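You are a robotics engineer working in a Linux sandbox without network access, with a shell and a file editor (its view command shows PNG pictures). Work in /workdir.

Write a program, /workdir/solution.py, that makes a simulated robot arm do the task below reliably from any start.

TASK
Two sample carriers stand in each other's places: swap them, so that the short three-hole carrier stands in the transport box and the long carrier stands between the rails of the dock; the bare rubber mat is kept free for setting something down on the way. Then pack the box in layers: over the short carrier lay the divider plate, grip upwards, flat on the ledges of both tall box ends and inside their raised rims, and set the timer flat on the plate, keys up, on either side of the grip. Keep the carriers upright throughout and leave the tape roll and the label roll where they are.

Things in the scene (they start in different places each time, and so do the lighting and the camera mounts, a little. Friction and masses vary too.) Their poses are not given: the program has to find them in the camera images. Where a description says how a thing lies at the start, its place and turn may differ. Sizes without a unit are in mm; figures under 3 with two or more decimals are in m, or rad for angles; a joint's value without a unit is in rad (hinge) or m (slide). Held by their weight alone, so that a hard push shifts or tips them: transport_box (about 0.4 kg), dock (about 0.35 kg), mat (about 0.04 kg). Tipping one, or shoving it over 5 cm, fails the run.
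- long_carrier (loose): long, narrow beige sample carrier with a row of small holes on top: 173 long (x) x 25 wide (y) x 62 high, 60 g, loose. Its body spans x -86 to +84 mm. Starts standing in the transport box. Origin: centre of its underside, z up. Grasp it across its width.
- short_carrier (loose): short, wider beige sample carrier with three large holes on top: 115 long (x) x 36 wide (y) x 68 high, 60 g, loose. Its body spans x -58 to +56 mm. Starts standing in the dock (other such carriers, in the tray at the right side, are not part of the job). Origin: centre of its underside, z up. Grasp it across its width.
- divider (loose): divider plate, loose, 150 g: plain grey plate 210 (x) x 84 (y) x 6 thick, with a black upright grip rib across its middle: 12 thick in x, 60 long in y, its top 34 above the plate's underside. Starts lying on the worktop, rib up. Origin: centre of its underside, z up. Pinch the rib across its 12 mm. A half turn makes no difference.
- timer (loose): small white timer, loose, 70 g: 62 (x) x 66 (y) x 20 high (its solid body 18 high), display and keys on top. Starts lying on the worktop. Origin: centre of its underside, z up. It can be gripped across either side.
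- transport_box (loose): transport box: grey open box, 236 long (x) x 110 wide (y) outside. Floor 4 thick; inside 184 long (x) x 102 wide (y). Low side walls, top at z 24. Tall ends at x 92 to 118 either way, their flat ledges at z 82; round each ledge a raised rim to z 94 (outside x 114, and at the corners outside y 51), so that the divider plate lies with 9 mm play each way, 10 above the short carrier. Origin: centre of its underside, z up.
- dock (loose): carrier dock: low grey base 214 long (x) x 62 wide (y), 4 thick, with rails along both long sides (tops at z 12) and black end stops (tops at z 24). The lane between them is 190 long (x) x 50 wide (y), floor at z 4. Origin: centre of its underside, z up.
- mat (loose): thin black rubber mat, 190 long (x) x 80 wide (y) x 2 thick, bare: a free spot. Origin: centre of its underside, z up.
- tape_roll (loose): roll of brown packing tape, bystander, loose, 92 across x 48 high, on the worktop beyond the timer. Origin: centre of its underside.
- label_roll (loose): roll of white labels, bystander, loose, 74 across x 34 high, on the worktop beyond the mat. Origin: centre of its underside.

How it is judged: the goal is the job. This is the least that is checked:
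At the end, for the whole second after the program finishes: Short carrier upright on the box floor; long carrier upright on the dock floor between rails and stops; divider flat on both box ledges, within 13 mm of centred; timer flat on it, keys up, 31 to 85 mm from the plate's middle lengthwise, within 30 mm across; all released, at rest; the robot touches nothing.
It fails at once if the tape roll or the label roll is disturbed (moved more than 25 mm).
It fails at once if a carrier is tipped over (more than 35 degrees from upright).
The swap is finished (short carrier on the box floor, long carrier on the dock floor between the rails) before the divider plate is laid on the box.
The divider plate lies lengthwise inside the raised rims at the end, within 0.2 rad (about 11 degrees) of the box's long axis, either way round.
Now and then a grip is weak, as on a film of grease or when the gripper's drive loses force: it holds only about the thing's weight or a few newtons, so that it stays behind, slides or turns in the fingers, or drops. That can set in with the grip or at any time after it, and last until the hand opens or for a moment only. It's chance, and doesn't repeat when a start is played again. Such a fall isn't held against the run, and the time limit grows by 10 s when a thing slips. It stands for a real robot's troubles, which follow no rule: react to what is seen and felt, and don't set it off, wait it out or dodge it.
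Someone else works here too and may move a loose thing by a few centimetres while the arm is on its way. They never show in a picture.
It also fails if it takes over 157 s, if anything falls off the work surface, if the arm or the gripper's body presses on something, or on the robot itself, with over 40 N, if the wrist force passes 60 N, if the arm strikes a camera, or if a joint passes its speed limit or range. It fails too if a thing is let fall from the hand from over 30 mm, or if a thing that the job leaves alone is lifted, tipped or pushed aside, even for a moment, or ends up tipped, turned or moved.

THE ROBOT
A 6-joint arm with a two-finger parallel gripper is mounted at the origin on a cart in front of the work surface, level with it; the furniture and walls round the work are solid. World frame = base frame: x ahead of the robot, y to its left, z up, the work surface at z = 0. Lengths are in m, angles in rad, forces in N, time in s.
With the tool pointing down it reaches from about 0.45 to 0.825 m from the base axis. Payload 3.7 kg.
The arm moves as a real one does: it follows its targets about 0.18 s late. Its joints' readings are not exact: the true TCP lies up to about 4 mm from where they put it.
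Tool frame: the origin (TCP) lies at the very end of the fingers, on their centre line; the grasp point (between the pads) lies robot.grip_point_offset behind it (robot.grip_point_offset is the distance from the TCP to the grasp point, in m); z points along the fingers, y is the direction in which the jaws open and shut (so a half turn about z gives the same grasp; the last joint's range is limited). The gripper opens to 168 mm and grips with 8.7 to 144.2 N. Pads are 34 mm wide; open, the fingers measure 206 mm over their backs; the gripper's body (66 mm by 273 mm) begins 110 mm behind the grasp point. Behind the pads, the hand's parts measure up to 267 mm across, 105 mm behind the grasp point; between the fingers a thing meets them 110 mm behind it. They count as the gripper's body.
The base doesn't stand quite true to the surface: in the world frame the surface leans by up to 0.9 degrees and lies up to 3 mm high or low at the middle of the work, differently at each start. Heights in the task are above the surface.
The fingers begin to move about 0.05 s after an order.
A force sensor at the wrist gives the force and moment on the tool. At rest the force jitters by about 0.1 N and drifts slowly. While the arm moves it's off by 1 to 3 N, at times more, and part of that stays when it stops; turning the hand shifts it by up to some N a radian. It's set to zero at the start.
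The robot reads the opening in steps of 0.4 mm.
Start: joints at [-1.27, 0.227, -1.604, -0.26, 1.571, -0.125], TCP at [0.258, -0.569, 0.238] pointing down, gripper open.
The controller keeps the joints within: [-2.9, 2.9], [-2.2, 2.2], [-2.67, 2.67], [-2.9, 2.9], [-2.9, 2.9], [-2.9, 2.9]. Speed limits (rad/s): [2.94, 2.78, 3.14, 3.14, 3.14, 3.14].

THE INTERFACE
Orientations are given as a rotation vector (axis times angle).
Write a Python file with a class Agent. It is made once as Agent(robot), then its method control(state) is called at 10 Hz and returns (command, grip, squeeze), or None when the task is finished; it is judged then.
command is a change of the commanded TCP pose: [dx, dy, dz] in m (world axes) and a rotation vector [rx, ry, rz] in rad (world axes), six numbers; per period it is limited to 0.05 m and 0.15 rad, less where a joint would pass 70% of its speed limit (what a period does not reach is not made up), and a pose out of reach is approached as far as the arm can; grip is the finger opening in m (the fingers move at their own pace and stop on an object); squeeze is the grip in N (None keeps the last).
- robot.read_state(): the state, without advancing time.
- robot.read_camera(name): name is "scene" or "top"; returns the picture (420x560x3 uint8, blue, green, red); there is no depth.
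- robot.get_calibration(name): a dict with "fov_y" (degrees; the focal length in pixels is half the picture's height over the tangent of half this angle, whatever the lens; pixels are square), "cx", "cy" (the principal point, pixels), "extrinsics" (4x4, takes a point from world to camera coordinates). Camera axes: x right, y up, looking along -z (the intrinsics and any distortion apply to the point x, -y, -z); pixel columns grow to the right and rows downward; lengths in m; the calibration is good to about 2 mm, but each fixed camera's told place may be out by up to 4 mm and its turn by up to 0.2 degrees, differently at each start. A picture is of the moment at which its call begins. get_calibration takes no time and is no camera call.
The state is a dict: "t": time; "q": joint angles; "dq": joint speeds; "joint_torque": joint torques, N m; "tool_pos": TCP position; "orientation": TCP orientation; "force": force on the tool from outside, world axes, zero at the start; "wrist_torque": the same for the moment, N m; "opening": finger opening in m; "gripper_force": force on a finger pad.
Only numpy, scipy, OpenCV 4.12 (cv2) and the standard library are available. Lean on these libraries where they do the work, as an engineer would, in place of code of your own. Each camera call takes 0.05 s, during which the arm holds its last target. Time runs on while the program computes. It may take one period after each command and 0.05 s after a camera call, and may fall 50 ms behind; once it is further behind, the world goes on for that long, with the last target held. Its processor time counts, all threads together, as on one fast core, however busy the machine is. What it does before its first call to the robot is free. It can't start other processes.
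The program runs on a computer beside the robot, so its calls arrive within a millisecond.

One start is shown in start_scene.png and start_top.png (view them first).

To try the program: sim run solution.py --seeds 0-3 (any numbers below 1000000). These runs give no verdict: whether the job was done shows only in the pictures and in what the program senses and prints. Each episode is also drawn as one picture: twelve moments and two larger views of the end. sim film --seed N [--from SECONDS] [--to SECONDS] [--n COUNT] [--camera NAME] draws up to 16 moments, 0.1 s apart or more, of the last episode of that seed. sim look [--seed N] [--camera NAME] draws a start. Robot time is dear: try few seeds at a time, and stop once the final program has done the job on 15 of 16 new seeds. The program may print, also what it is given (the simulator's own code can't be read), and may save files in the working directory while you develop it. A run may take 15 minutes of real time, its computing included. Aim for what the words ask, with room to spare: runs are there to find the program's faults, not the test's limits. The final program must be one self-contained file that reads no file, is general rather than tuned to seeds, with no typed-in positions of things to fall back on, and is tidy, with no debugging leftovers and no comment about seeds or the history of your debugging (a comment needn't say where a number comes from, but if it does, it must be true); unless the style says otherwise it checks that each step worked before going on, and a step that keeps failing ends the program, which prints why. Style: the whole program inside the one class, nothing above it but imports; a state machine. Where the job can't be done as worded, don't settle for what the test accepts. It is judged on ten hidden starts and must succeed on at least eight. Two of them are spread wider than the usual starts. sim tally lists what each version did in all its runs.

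View /workdir/start_scene.png

View /workdir/start_top.png

```bash
cd /workdir; ls -la; sim --help; nproc; python3 -c "import cv2,scipy,numpy;print(cv2.__version__,scipy.__version__,numpy.__version__)"
```

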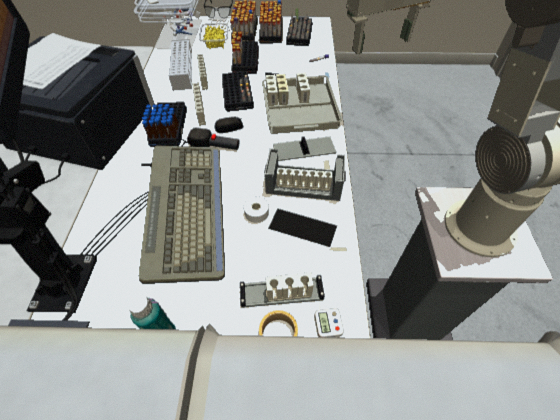

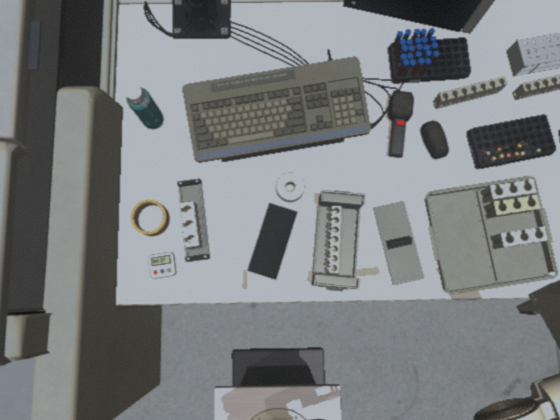

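```text
total 744
drwxr-xr-x  3 agent agent   4096 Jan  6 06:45 .
drwxr-xr-x 23 root  root    4096 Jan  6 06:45 ..
drwxr-xr-x  2 agent agent   4096 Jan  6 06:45 pics
-rw-r--r--  1 agent agent 402637 Jan  1  1970 start_scene.png
-rw-r--r--  1 agent agent 343886 Jan  1  1970 start_top.png
usage: sim [-h] {run,look,film,tally} ...

positional arguments:
  {run,look,film,tally}

options:
  -h, --help            show this help message and exit
4
4.12.0 1.16.1 2.3.5
```

```bash
cd /workdir; for c in run look film tally; do sim $c --help; done; ls pics
cat > probe.py <<'E'
import numpy as np, cv2, pickle
class Agent:
    def __init__(s, robot):
        s.r=robot
        print([a for a in dir(robot) if not a.startswith('_')], robot.grip_point_offset)
        print(robot.read_state())
        for n in ('top','scene'): print(robot.get_calibration(n))
    def control(s,st): return None
E
sim run probe.py --seeds 0
python3 -c "
import cv2
a=cv2.imread('start_top.png')[150:320,110:450];cv2.imwrite('z1.png',cv2.resize(a,None,fx=4,fy=4,interpolation=cv2.INTER_CUBIC))
a=cv2.imread('start_scene.png')[120:350,200:390];cv2.imwrite('z2.png',cv2.resize(a,None,fx=5,fy=5,interpolation=cv2.INTER_CUBIC))"
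```

View /workdir/z1.png

View /workdir/z2.png

```text
usage: sim run [-h] [--seeds SEEDS] [--film] program

positional arguments:
  program

options:
  -h, --help     show this help message and exit
  --seeds SEEDS
  --film
usage: sim look [-h] [--seed SEED] [--camera CAMERA]

options:
  -h, --help       show this help message and exit
  --seed SEED
  --camera CAMERA
usage: sim film [-h] [--seed SEED] [--from START] [--to STOP] [--n N]
                [--camera CAMERA]

options:
  -h, --help       show this help message and exit
  --seed SEED
  --from START
  --to STOP
  --n N
  --camera CAMERA
usage: sim tally [-h] [program]

positional arguments:
  program

options:
  -h, --help  show this help message and exit
seed 0: ran (1.3 s)
  peaks (forces smoothed over 0.04 s; joint_speed as a share of its limit): {'wrist_N': 0.03, 'joint_speed': 0.0}
  printed:
    ['IKError', 'get_calibration', 'grip_point_offset', 'read_camera', 'read_state'] 0.0115
    {'t': 0.0, 'q': array([-1.27009985,  0.22662188, -1.60495532, -0.25952549,  1.57080262,
           -0.12510649]), 'dq': array([ 0.00051277, -0.00058336, -0.00137218, -0.00075999, -0.00128069,
           -0.00034074]), 'joint_torque': array([-1.61612958e-01, -4.95417812e+01,  3.37426545e+01, -8.84915265e+00,
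           -2.15400962e-02,  1.12301536e-02]), 'tool_pos': array([ 0.25804024, -0.56876556,  0.23795871]), 'orientation': array([-2.63998683e+00,  1.70146262e+00,  1.50453428e-03]), 'force': array([0., 0., 0.]), 'wrist_torque': array([-5.36676866e-05, -7.55121496e-04,  4.56780846e-04]), 'gripper_force': 0.0, 'opening': 0.167926}
    {'fov_y': 44.33102513590298, 'cx': 280.7899409170983, 'cy': 207.58090042864336, 'extrinsics': array([[ 0.00404642, -0.99997358, -0.0060386 ,  0.00975394],
           [ 0.98887461,  0.00310343,  0.14871909, -0.5962568 ],
           [-0.14869642, -0.0065732 ,  0.98886105, -1.26607058],
           [ 0.        ,  0.        ,  0.        ,  1.        ]])}
    {'fov_y': 61.890740661127644, 'cx': 280.5789140665254, 'cy': 211.80965112532354, 'extrinsics': array([[-0.9999183 ,  0.00346027, -0.0123051 ,  0.5662583 ],
           [-0.00994191, -0.81559801,  0.57853353, -0.03031541],
           [-0.00803413,  0.57860861,  0.81556578, -1.02266494],
           [ 0.        ,  0.        ,  0.        ,  1.        ]])}
1 run
```

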